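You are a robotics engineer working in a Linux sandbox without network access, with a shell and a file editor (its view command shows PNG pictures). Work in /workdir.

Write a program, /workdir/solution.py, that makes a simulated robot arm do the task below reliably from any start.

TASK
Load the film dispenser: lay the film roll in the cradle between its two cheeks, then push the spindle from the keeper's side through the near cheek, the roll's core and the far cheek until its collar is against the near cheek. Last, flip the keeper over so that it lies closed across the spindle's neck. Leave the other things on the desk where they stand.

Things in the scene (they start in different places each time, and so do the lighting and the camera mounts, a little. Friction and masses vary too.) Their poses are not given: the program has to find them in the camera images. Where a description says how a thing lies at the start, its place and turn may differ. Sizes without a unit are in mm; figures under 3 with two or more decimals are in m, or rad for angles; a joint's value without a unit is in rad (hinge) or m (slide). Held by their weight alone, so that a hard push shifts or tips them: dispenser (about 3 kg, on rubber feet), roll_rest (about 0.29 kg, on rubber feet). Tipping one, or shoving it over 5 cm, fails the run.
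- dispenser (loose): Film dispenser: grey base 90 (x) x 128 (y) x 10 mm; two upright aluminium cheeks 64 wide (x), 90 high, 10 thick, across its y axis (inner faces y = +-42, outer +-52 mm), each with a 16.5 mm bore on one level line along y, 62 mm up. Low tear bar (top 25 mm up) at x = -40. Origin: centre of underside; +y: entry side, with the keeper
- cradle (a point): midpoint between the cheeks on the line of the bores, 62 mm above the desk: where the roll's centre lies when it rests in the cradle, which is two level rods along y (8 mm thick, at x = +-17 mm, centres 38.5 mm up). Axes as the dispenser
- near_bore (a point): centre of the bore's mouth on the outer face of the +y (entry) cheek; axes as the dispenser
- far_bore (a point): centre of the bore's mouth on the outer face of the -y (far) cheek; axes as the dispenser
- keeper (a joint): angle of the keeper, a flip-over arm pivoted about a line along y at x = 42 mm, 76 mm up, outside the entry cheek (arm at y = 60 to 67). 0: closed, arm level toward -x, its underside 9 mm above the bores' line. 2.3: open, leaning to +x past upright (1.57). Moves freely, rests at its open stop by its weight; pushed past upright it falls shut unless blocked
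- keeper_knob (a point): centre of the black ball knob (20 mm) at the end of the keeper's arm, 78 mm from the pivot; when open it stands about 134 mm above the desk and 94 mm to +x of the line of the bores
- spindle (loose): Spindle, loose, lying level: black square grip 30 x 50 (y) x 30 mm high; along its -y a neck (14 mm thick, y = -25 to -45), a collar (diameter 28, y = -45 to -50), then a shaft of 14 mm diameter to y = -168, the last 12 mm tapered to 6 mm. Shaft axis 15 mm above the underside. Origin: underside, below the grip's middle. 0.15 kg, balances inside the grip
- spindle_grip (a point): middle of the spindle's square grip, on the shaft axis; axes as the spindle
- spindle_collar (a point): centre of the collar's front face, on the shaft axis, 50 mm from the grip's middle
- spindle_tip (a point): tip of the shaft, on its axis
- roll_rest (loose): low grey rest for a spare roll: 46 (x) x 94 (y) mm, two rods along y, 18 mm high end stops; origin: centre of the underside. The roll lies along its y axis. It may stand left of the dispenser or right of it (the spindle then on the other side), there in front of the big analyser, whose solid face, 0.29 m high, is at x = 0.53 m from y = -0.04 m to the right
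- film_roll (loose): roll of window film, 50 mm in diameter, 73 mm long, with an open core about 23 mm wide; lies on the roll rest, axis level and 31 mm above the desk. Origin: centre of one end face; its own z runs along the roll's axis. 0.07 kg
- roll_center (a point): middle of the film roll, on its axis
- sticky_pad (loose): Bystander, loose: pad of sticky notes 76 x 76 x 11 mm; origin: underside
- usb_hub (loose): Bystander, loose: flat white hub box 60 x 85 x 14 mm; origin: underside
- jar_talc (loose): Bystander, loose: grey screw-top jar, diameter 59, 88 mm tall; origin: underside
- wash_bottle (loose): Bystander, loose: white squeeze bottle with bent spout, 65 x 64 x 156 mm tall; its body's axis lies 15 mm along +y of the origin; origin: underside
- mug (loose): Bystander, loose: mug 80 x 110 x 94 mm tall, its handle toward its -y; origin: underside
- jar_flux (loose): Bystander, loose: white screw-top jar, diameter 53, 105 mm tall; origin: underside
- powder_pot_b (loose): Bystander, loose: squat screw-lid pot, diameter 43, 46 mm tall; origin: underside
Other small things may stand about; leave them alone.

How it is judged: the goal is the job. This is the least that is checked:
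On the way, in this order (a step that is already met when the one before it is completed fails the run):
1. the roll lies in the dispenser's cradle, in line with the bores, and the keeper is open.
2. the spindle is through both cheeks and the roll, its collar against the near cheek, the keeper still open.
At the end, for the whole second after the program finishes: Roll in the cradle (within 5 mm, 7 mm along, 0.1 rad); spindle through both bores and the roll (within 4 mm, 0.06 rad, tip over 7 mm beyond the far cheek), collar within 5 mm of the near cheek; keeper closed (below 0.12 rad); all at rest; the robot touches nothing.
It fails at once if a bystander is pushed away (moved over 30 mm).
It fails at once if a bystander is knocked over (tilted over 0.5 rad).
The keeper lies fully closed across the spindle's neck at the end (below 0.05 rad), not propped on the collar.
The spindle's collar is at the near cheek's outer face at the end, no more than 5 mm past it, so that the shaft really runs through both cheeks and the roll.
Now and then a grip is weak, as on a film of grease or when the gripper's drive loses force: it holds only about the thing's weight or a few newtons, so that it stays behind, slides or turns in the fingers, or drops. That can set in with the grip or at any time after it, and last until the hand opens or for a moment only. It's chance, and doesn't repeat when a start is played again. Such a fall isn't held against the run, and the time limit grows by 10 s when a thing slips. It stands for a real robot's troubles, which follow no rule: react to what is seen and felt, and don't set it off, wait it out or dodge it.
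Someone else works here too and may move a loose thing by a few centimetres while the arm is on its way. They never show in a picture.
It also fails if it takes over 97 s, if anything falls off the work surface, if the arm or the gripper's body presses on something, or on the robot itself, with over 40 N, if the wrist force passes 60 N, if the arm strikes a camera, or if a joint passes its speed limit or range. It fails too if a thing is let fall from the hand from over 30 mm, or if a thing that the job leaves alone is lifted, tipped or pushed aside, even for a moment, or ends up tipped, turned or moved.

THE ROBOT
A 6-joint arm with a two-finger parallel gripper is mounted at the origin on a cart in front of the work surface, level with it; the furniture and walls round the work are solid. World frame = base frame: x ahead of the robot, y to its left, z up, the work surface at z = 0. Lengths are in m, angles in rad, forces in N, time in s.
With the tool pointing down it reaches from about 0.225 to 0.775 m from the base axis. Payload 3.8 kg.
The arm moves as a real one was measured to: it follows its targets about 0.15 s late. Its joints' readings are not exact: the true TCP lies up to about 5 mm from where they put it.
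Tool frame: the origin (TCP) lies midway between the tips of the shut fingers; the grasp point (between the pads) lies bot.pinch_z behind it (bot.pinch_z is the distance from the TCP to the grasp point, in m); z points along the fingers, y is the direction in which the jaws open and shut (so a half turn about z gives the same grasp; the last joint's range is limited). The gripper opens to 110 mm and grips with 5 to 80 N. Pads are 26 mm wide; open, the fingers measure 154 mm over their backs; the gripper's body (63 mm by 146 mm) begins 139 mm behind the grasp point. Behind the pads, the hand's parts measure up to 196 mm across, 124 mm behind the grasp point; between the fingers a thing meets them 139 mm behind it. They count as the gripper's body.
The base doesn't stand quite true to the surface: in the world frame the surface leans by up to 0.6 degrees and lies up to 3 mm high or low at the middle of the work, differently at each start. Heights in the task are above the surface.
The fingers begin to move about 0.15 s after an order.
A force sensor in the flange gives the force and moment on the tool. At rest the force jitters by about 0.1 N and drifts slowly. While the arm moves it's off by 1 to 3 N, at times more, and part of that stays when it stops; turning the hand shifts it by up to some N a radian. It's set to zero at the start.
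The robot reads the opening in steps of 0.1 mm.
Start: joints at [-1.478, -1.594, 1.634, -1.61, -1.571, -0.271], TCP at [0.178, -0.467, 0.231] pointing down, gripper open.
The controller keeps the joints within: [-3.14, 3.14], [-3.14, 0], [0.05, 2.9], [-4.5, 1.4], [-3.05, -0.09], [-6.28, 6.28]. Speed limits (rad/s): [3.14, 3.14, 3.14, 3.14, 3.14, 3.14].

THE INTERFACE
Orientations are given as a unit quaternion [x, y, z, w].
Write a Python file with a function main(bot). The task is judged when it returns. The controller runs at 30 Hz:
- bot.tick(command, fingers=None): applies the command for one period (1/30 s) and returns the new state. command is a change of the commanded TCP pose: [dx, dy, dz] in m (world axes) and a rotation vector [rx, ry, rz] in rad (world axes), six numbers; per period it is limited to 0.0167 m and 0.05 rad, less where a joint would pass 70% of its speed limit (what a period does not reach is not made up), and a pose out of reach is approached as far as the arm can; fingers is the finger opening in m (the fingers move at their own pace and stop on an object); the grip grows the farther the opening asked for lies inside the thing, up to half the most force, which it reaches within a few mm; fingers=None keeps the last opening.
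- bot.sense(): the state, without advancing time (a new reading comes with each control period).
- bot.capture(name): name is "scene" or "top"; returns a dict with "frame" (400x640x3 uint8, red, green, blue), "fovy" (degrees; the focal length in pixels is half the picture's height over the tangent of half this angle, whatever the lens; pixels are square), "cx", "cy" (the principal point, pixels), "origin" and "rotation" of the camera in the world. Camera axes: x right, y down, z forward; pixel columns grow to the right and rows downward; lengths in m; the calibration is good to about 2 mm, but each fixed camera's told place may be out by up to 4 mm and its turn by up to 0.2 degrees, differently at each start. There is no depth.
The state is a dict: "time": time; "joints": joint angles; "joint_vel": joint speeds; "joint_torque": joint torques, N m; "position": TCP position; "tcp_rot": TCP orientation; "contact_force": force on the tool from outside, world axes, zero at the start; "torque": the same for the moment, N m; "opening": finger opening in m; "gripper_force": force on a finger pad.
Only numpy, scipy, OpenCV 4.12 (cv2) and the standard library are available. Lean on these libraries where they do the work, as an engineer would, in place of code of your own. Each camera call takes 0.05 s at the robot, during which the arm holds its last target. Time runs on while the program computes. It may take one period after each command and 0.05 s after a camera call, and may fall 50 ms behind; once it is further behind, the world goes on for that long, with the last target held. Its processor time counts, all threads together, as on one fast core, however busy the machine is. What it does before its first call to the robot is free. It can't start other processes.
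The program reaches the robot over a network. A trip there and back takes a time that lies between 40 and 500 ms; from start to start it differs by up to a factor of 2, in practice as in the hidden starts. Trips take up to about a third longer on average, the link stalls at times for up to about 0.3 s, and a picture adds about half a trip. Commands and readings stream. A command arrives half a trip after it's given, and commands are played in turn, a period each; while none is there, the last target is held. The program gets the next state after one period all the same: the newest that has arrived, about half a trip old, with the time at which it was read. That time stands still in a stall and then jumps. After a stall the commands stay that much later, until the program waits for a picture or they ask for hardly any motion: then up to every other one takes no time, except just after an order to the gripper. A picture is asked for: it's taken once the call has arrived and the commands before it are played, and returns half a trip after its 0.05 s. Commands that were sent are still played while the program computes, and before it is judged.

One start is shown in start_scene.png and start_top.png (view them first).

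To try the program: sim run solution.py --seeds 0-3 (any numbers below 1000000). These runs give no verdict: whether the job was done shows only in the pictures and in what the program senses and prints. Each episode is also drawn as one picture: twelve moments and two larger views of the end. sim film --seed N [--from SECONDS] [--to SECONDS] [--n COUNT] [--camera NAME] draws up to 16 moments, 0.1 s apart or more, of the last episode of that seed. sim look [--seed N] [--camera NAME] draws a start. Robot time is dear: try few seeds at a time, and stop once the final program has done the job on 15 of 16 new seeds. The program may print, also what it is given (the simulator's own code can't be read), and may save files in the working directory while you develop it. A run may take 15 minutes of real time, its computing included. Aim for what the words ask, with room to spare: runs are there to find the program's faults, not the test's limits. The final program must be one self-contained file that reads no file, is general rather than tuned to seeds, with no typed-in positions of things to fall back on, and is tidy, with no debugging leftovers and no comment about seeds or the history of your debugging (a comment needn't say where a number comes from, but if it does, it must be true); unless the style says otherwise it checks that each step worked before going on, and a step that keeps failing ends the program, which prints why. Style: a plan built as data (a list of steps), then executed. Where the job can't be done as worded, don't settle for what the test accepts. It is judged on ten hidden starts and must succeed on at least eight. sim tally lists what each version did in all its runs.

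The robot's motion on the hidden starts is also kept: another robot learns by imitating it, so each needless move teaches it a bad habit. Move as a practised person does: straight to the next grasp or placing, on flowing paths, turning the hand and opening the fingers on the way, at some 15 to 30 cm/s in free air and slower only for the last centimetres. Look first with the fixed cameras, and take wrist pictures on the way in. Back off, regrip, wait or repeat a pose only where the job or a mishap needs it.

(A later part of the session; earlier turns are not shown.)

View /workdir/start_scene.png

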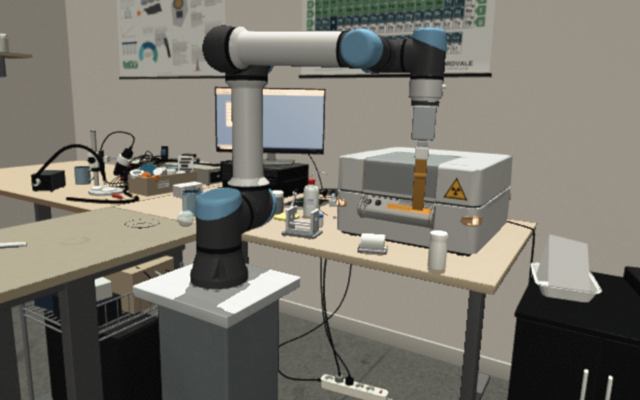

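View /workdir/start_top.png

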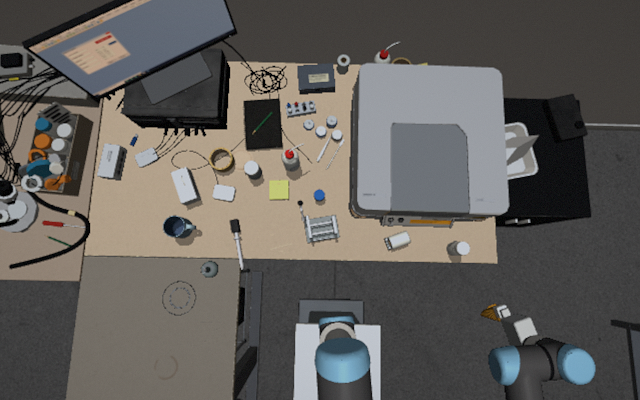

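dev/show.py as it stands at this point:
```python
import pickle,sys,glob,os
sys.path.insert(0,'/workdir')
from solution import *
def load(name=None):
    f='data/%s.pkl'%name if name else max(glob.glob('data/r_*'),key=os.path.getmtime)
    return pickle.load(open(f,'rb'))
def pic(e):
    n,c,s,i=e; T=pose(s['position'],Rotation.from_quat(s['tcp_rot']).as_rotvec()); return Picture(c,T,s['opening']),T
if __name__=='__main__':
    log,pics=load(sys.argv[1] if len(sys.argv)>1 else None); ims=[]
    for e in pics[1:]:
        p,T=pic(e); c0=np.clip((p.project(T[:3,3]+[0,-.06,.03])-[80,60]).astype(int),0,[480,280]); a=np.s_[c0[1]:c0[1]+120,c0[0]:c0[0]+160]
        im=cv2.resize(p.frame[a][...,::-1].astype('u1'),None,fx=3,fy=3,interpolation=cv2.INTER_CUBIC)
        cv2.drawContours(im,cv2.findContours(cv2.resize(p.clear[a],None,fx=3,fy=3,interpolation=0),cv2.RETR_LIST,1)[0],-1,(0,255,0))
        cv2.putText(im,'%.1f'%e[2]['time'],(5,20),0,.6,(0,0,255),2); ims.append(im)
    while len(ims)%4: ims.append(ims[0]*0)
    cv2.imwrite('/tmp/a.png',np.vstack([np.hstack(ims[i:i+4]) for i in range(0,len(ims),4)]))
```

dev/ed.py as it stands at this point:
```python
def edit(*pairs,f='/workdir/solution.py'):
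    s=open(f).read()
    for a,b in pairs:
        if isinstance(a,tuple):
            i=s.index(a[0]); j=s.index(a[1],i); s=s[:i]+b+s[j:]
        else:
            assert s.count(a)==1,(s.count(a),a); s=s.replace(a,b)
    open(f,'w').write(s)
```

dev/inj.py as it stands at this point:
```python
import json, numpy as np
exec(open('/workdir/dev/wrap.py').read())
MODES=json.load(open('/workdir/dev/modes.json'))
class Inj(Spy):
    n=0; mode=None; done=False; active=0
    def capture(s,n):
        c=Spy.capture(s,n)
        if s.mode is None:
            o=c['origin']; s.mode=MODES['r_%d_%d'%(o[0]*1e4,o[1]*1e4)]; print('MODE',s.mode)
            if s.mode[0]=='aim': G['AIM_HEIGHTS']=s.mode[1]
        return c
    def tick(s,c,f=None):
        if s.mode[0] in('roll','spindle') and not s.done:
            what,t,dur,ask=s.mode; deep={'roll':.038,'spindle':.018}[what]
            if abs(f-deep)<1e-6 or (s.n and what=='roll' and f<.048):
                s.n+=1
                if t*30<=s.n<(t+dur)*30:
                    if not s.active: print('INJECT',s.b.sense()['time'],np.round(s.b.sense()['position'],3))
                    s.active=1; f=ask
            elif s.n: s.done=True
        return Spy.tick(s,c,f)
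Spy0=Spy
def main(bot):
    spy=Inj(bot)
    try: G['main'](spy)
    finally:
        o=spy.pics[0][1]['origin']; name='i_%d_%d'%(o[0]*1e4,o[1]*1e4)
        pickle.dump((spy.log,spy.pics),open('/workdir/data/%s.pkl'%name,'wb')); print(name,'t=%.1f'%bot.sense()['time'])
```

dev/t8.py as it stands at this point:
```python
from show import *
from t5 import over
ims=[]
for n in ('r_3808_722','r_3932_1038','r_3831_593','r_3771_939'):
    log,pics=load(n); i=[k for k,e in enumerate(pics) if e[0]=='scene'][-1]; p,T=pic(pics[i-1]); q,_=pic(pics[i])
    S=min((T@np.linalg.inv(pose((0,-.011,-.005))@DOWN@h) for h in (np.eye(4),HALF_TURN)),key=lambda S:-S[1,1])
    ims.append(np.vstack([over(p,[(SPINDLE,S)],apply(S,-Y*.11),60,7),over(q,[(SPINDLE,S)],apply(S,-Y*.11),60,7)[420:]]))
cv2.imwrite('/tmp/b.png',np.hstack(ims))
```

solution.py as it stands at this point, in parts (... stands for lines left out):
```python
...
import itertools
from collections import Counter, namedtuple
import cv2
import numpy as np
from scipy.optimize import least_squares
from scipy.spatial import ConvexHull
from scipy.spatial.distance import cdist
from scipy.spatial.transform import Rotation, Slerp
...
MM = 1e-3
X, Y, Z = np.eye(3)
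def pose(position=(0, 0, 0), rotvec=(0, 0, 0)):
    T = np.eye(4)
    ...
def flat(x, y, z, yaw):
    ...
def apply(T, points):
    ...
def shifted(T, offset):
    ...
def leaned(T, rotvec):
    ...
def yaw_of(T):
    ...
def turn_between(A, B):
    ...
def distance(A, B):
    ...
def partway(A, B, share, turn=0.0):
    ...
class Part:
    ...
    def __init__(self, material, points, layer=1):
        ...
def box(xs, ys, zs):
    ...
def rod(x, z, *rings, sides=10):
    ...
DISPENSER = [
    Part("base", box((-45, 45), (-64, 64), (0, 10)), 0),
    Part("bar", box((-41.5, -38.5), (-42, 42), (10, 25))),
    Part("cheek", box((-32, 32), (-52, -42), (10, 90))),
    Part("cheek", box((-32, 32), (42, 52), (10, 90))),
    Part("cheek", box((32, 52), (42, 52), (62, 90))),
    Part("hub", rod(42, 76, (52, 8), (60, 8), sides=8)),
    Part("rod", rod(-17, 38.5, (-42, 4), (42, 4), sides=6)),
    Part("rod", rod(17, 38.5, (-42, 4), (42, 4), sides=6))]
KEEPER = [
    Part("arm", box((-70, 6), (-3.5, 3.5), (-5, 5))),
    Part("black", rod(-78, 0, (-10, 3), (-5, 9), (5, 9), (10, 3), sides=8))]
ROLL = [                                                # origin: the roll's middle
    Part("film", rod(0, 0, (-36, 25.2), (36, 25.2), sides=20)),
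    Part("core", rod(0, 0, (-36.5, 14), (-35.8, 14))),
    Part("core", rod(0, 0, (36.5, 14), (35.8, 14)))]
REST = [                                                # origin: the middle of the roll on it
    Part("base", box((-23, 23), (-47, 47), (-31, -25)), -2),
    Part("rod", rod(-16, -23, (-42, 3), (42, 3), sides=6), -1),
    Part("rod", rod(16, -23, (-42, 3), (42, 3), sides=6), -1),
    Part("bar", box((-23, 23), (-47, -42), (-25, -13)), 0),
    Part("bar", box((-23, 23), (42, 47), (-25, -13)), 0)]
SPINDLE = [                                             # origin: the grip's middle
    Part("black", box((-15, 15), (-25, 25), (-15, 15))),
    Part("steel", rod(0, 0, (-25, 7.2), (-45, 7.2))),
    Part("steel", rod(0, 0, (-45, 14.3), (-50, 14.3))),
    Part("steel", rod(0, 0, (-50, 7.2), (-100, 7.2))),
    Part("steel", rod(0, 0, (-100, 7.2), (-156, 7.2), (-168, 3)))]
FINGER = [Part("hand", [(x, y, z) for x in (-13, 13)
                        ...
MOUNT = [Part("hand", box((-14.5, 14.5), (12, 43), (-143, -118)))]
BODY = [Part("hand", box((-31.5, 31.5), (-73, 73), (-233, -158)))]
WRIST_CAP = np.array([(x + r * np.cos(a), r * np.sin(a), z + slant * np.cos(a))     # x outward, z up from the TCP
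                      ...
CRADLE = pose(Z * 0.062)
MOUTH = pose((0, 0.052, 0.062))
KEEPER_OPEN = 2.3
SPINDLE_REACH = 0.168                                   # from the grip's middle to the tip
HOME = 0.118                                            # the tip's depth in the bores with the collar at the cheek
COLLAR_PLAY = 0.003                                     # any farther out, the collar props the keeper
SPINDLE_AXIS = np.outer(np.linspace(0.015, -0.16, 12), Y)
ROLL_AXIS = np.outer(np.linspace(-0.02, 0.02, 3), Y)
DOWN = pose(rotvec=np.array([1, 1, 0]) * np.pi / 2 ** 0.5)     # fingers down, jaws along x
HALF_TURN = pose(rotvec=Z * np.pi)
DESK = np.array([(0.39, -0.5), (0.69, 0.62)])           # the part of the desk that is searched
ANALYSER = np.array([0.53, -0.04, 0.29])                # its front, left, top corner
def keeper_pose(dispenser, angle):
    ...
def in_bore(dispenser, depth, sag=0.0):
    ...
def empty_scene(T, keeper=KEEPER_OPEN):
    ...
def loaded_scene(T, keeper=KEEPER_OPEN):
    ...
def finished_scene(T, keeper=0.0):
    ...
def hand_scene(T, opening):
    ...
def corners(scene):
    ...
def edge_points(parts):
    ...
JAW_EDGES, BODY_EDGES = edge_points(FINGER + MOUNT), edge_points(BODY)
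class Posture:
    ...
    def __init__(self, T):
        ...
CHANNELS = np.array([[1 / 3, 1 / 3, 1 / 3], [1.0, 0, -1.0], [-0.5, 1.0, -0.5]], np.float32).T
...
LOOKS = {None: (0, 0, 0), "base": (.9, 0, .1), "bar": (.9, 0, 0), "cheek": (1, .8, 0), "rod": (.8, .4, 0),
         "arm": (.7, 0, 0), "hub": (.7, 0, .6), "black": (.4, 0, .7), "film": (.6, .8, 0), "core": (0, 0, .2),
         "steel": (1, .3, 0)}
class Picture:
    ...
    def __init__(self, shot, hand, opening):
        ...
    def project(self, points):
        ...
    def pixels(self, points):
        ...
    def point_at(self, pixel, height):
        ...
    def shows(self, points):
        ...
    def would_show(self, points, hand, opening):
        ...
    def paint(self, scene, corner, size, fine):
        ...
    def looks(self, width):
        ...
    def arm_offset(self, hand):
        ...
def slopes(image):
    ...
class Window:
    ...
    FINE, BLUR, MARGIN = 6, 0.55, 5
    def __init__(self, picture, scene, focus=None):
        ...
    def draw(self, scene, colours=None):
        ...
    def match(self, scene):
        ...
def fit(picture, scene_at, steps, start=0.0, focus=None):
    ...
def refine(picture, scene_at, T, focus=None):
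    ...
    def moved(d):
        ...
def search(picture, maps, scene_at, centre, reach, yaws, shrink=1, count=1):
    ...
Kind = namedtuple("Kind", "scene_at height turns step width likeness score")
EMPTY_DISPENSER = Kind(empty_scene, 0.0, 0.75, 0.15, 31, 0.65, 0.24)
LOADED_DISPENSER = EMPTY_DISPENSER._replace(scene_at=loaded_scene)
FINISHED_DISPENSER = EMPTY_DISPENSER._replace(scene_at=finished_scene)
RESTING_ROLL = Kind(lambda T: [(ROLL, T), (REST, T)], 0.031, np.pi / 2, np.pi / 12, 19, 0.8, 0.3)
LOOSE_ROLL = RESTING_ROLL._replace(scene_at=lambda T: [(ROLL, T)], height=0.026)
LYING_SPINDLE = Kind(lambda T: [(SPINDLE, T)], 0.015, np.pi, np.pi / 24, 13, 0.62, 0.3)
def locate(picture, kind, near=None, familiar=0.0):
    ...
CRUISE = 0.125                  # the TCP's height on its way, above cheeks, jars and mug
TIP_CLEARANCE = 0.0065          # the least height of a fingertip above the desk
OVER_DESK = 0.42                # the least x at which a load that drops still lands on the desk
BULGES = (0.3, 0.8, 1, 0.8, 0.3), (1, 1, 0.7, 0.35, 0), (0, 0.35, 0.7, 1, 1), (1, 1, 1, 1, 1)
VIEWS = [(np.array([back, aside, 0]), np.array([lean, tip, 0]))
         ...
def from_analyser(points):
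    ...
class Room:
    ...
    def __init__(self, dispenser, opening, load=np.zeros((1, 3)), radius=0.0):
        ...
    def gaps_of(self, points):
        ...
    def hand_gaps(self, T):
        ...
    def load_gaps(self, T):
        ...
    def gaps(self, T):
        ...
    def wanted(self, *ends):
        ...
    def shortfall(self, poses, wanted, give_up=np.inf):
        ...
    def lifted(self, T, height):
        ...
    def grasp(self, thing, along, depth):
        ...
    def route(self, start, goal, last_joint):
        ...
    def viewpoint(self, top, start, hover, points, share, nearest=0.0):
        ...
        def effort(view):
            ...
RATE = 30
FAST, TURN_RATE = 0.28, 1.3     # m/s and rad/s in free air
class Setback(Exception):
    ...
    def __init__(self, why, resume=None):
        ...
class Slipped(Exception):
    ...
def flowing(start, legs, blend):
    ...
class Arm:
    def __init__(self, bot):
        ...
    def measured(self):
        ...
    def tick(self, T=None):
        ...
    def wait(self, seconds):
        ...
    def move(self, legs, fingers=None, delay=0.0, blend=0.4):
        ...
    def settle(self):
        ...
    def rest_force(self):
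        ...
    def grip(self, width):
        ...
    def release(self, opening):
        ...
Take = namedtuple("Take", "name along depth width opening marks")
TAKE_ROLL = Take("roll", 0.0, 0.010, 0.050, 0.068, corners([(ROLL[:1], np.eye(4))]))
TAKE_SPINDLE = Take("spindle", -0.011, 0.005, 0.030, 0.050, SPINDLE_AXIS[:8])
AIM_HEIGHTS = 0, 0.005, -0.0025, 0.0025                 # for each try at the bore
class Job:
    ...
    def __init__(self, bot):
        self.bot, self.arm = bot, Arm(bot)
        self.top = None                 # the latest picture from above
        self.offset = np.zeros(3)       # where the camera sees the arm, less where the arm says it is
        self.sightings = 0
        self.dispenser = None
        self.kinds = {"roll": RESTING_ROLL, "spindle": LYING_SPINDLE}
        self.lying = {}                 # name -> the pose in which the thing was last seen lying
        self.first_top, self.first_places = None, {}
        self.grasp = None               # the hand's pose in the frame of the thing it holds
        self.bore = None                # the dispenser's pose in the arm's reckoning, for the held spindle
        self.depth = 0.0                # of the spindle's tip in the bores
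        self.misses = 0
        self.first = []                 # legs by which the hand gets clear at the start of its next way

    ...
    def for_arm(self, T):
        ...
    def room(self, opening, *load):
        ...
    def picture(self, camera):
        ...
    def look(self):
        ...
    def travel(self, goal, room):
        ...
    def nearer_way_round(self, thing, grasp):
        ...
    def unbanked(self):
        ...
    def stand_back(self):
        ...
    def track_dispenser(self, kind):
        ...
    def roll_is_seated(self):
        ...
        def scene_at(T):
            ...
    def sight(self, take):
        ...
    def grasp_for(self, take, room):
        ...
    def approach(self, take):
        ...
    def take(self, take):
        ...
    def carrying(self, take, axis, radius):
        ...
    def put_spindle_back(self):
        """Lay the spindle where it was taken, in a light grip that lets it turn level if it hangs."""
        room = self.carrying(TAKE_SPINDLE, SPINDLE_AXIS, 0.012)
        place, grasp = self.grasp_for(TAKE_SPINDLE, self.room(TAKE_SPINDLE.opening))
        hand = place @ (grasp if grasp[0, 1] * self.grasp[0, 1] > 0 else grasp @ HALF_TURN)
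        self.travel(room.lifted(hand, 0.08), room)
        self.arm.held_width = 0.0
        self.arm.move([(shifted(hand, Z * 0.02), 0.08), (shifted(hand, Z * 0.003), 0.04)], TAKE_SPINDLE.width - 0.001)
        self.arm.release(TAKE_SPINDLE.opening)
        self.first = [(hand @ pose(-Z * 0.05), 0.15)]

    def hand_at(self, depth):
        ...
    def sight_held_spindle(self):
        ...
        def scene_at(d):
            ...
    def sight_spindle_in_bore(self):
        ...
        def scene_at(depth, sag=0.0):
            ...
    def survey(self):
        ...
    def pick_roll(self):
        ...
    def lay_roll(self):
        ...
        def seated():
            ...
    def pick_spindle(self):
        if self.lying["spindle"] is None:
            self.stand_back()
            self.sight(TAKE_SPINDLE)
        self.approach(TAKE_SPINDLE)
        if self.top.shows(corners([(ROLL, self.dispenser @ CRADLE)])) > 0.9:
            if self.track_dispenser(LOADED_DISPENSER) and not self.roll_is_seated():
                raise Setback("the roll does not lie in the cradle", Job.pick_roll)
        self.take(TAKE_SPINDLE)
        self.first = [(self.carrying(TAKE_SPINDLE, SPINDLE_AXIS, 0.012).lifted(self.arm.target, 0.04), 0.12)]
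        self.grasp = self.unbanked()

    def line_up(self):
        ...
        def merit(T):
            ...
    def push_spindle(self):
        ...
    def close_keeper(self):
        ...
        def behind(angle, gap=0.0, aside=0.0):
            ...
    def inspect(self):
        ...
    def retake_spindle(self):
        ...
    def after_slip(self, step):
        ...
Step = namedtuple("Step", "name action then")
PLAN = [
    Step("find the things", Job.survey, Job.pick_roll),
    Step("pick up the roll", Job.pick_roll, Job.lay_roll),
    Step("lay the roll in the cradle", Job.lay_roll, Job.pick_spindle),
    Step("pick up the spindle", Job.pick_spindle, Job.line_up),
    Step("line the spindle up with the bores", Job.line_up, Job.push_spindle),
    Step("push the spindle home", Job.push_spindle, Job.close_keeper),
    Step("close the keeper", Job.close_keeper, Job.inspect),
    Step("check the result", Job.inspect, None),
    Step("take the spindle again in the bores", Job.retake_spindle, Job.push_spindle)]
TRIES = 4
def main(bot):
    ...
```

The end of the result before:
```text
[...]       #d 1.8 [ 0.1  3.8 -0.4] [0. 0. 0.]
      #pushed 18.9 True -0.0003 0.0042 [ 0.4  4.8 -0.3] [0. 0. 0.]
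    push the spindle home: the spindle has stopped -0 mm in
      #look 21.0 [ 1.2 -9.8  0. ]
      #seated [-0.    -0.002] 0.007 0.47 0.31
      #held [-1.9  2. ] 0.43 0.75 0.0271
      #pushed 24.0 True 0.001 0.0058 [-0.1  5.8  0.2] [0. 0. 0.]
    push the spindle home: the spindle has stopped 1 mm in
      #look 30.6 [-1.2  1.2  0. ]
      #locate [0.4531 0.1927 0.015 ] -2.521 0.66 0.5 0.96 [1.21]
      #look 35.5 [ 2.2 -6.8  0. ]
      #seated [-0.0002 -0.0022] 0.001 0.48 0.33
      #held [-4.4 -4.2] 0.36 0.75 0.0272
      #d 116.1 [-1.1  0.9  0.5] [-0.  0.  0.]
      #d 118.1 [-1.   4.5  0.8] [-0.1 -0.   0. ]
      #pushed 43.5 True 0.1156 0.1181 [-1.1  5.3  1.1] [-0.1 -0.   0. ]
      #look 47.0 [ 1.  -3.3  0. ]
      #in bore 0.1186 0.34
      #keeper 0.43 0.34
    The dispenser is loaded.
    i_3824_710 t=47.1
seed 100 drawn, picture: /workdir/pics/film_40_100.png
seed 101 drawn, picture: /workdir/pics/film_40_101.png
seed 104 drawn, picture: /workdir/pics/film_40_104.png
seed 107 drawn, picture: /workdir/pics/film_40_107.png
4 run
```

```bash
cd /workdir; python3 - <<'E'
import sys; sys.path.insert(0,'dev')
from show import *
log,pics=load('i_3684_1040'); p,T=pic(pics[-1]); c=p.pixels(np.array([.47,.05,0]))
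cv2.imwrite('/tmp/b.png',cv2.resize(p.frame[c[1]-50:c[1]+50,c[0]-90:c[0]+90,::-1].astype('u1'),None,fx=7,fy=7,interpolation=cv2.INTER_CUBIC))
E
sim film --seed 101 --from 17.2 --to 19.2 --n 12
```

View /tmp/b.png

```text
picture: /workdir/pics/part_1_101.png
```

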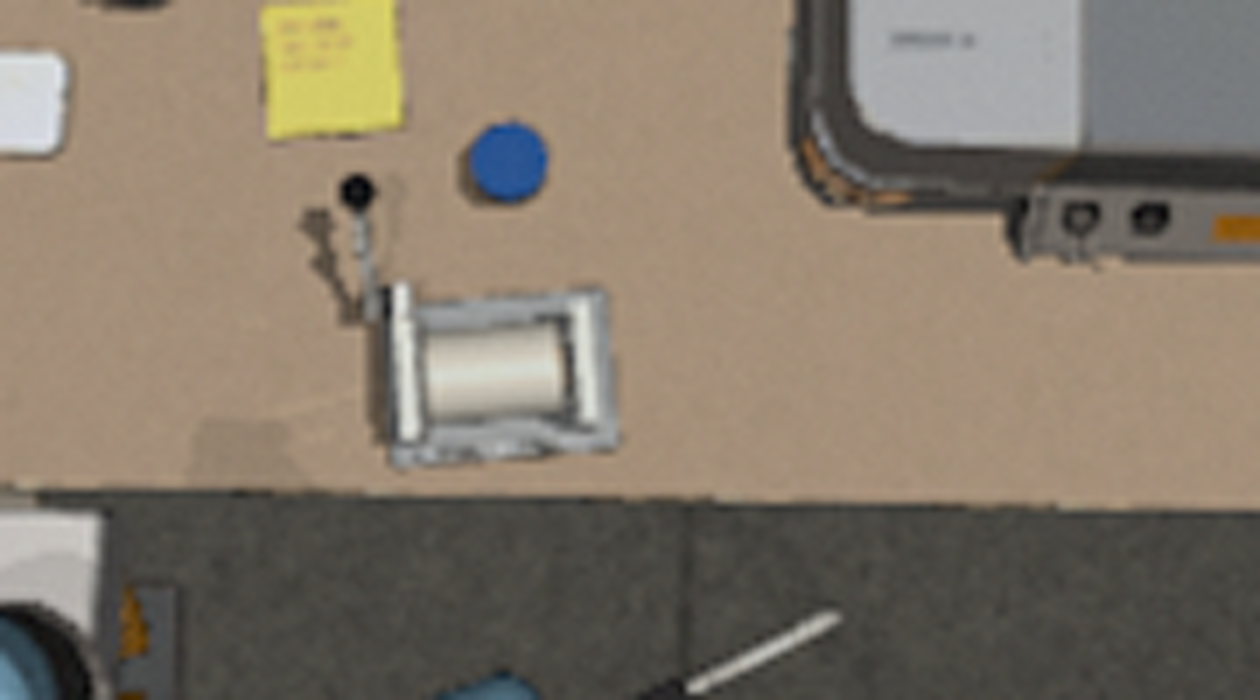

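```bash
cd /workdir; python3 - <<'E'
import sys; sys.path.insert(0,'dev')
from ed import edit
edit(
('''where it was taken, in a light''','''where it was first taken, in a light'''),
('''        place, grasp = self.grasp_for(TAKE_SPINDLE, self.room(TAKE_SPINDLE.opening))
''','''        place, grasp = self.spindle_place
'''),
('''        self.take(TAKE_SPINDLE)
''','''        self.take(TAKE_SPINDLE)
        if self.spindle_place is None:
            self.spindle_place = self.arm.target @ np.linalg.inv(self.grasp), self.grasp
'''),
('''        self.bore = None ''','''        self.spindle_place = None       # the spindle's pose and grasp when it was first taken
        self.bore = None '''),
)
E
cat > dev/modes.json <<'E'
{"r_3771_939":["spindle",7.6,30,0.0303],"r_3684_1040":["spindle",10.2,30,0.0301],"r_3831_593":["spindle",1.6,0.35,0.03003],"r_3824_710":["roll",2.1,0.4,0.053],"r_3932_1038":["spindle",1.9,0.4,0.034]}
E
sim run dev/inj.py --seeds 100,101,104,105,107 > /tmp/o1.txt; grep -v '#grasp 0.0 0.0\|#track' /tmp/o1.txt | awk '/^seed|MODE|peaks/{p=0;print;next} /INJECT/{p=1} p'
```

```text
seed 100: ran (37.16 s, 2.15 s of it while the program computed)
  peaks (forces smoothed over 0.04 s; joint_speed as a share of its limit): {'wrist_N': 3.44, 'joint_speed': 0.44}
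    MODE ['spindle', 7.6, 30, 0.0303]
    INJECT 23.1583 [0.584 0.297 0.057]
      #d 69.9 [ 0.8 -0.4  1.1] [0. 0. 0.]
      #d 87.5 [1.  0.5 1.5] [0.  0.  0.1]
      #d 95.9 [ 0.5 -0.4  1.8] [0.1 0.  0.5]
      #d 101.6 [0.7 0.3 2. ] [0.1 0.  0.7]
      #d 107.2 [0.3 0.4 1.4] [0.1 0.  1. ]
      #d 112.7 [0.5 0.3 1.8] [0.1 0.  1.2]
      #d 116.1 [0.6 0.4 1.7] [0.1 0.  1.4]
      #d 118.1 [ 0.5 -0.   1.5] [0.1 0.  1.6]
      #d 120.1 [0.7 0.1 1.7] [0.1 0.  1.9]
      #d 122.1 [0.5 0.  1.6] [0.1 0.  2.1]
      #d 124.1 [0.4 0.2 2. ] [0.1 0.  2.4]
      #d 126.1 [ 0.4 -0.3  1.9] [0.1 0.  2.7]
      #d 128.0 [ 0.4 -0.1  1.8] [0.1 0.  3.1]
      #d 130.0 [ 0.6 -0.1  1.9] [0.1 0.  3.4]
      #pushed 29.0 False 0.1285 0.13 [ 0.5 -0.   1.9] [0.1 0.  3.4]
    push the spindle home: the collar was not felt to reach the cheek
      #look 31.3 [-1.6 -5.9  0. ]
      #in bore 0.0532 0.16
    take the spindle again in the bores: the spindle is not in the bores
      #look 32.2 [-3.1 -6.   0. ]
      #locate [0.5802 0.2836 0.015 ] -0.183 0.67 0.3 1.0 [1.14 0.89 0.98]
    pick up the spindle: the spindle is not to be seen
      #look 33.2 [-3.1 -6.   0. ]
      #locate [0.5802 0.2838 0.015 ] -0.188 0.67 0.29 1.0 [1.15 0.73 0.98]
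    pick up the spindle: the spindle is not to be seen
      #look 34.3 [-3.2 -6.   0. ]
      #locate [0.5802 0.2836 0.015 ] -0.184 0.67 0.29 1.0 [1.14 0.97 0.89]
    pick up the spindle: the spindle is not to be seen
      #look 35.4 [-3.2 -6.   0. ]
      #locate [0.5802 0.2837 0.015 ] -0.185 0.67 0.3 1.0 [1.15 0.71 0.87]
    pick up the spindle: the spindle is not to be seen
    Stopping: 'pick up the spindle' has failed 4 times.
    i_3771_939 t=35.8
seed 101: ran (32.69 s, 1.07 s of it while the program computed)
  peaks (forces smoothed over 0.04 s; joint_speed as a share of its limit): {'wrist_N': 13.14, 'joint_speed': 0.37}
    MODE ['spindle', 10.2, 30, 0.0301]
    INJECT 26.125 [0.444 0.228 0.061]
      #d 116.1 [-0.2 -0.5 -1.5] [ 0.   0.  -0.1]
      #d 122.1 [ 0.6  3.8 -0.8] [ 0.   0.  -0.1]
      #pushed 27.6 True 0.1197 0.1223 [ 0.5  5.4 -0.9] [ 0.   0.  -0.1]
      #look 31.2 [ 1.3 -1.1  0. ]
      #in bore 0.1174 0.36
      #keeper 0.44 0.32
    The dispenser is loaded.
    i_3684_1040 t=31.3
seed 104: ran (34.71 s, 1.43 s of it while the program computed)
  peaks (forces smoothed over 0.04 s; joint_speed as a share of its limit): {'wrist_N': 14.74, 'joint_speed': 0.39}
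    MODE ['spindle', 1.6, 0.35, 0.03003]
    INJECT 14.8333 [0.538 0.424 0.116]
      #look 15.6 [-4.3 -3.8  0. ]
      #seated [ 0.0009 -0.0021] 0.009 0.46 0.3
      #held [0.9 0.3] 0.06 0.75 0.03
    line the spindle up with the bores: the thing has left the fingers
      #look 17.8 [-4.7 -3.6 -0. ]
      #locate [0.5634 0.3287 0.015 ] -0.077 0.77 0.58 0.77 [1.42]
      #look 21.1 [-4.3 -6.8  0. ]
      #seated [ 0.0008 -0.0021] 0.012 0.47 0.3
      #held [-2.3  1.5] 0.39 0.75 0.0279
      #d 33.8 [ 2.1  0.9 -0. ] [0.3 0.  0. ]
      #d 50.7 [ 1.5  0.6 -0.4] [0.7 0.  0. ]
      #d 112.4 [1.8 0.8 0.2] [0.8 0.  0. ]
      #d 115.8 [ 2.6  1.2 -0.1] [1.3 0.  0. ]
      #d 117.6 [ 1.9  0.6 -0.2] [1.8 0.  0. ]
      #d 119.6 [ 1.2  0.8 -0.3] [2. 0. 0.]
      #d 121.6 [ 0.8  3.9 -0.4] [ 2. -0.  0.]
      #pushed 29.7 True 0.119 0.1216 [ 0.9  4.8 -0.3] [ 2. -0.  0.]
      #look 33.2 [-3.7 -2.2  0. ]
      #in bore 0.12 0.29
      #keeper 0.42 0.36
    The dispenser is loaded.
    i_3831_593 t=33.3
seed 105: ran (36.03 s, 1.66 s of it while the program computed)
  peaks (forces smoothed over 0.04 s; joint_speed as a share of its limit): {'wrist_N': 13.01, 'joint_speed': 0.46}; upsets: ['spindle was moved 29 mm at 8.2 s']
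    MODE ['spindle', 1.9, 0.4, 0.034]
    INJECT 14.0 [0.554 0.429 0.106]
    line the spindle up with the bores: the thing has left the fingers
      #look 17.1 [2.4 4.2 0. ]
      #locate [0.5322 0.3946 0.015 ] -1.564 0.84 0.5 0.9 [1.48 0.84 0.81]
      #look 19.4 [2.8 1.3 0. ]
      #locate [0.5323 0.3967 0.015 ] -1.565 0.66 0.52 0.59 [1.24]
      #seated [-0.002  -0.0015] 0.013 0.47 0.31
      #look 23.9 [5.9 2.4 0. ]
      #seated [-0.002  -0.0014] 0.003 0.47 0.31
      #held [-2.3  6.8] 0.28 0.75 0.0279
      #d 112.8 [ 1.6 -0.  -0.3] [ 0.1 -0.   0. ]
      #pushed 31.1 True 0.1121 0.1159 [ 1.   5.8 -0.4] [0.2 0.  0. ]
      #look 34.5 [4.7 3.1 0. ]
      #in bore 0.1186 0.36
      #keeper 0.42 0.33
    The dispenser is loaded.
    i_3932_1038 t=34.7
seed 107: ran (16.77 s, 1.97 s of it while the program computed)
  peaks (forces smoothed over 0.04 s; joint_speed as a share of its limit): {'wrist_N': 2.83, 'joint_speed': 0.35}
    MODE ['roll', 2.1, 0.4, 0.053]
    INJECT 7.0667 [0.479 0.01  0.126]
      #look 7.7 [-3.1 -4.   0. ]
    lay the roll in the cradle: the thing has left the fingers
      #look 11.8 [-0.9 -2.   0. ]
      #seated [ 0.004  -0.0014] -0.01 0.4 0.42
      #locate [ 0.4659 -0.1163  0.026 ] 0.298 0.64 0.24 1.0 [1.03 1.04 0.64]
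    pick up the roll: the roll is not to be seen
      #look 12.8 [-1.9 -2.1  0. ]
      #seated [ 0.004  -0.0001] -0.006 0.4 0.43
      #locate [0.5482 0.0047 0.026 ] 0.714 0.65 0.07 1.0 [1.04 1.02 0.83]
    pick up the roll: the roll is not to be seen
      #look 13.9 [-1.9 -2.1  0. ]
      #seated [ 0.0039 -0.    ] -0.007 0.4 0.42
      #locate [ 0.466  -0.1167  0.026 ] 0.304 0.64 0.23 1.0 [1.03 1.04 0.73]
    pick up the roll: the roll is not to be seen
      #look 15.1 [-1.9 -2.1  0. ]
      #seated [ 0.0039 -0.0005] -0.009 0.4 0.42
      #locate [ 0.4661 -0.1165  0.026 ] 0.306 0.64 0.23 1.0 [1.04 1.04 0.84]
    pick up the roll: the roll is not to be seen
    Stopping: 'pick up the roll' has failed 4 times.
    i_3824_710 t=15.4
seed 100 drawn, picture: /workdir/pics/film_45_100.png
seed 101 drawn, picture: /workdir/pics/film_45_101.png
seed 104 drawn, picture: /workdir/pics/film_45_104.png
seed 105 drawn, picture: /workdir/pics/film_45_105.png
seed 107 drawn, picture: /workdir/pics/film_45_107.png
```

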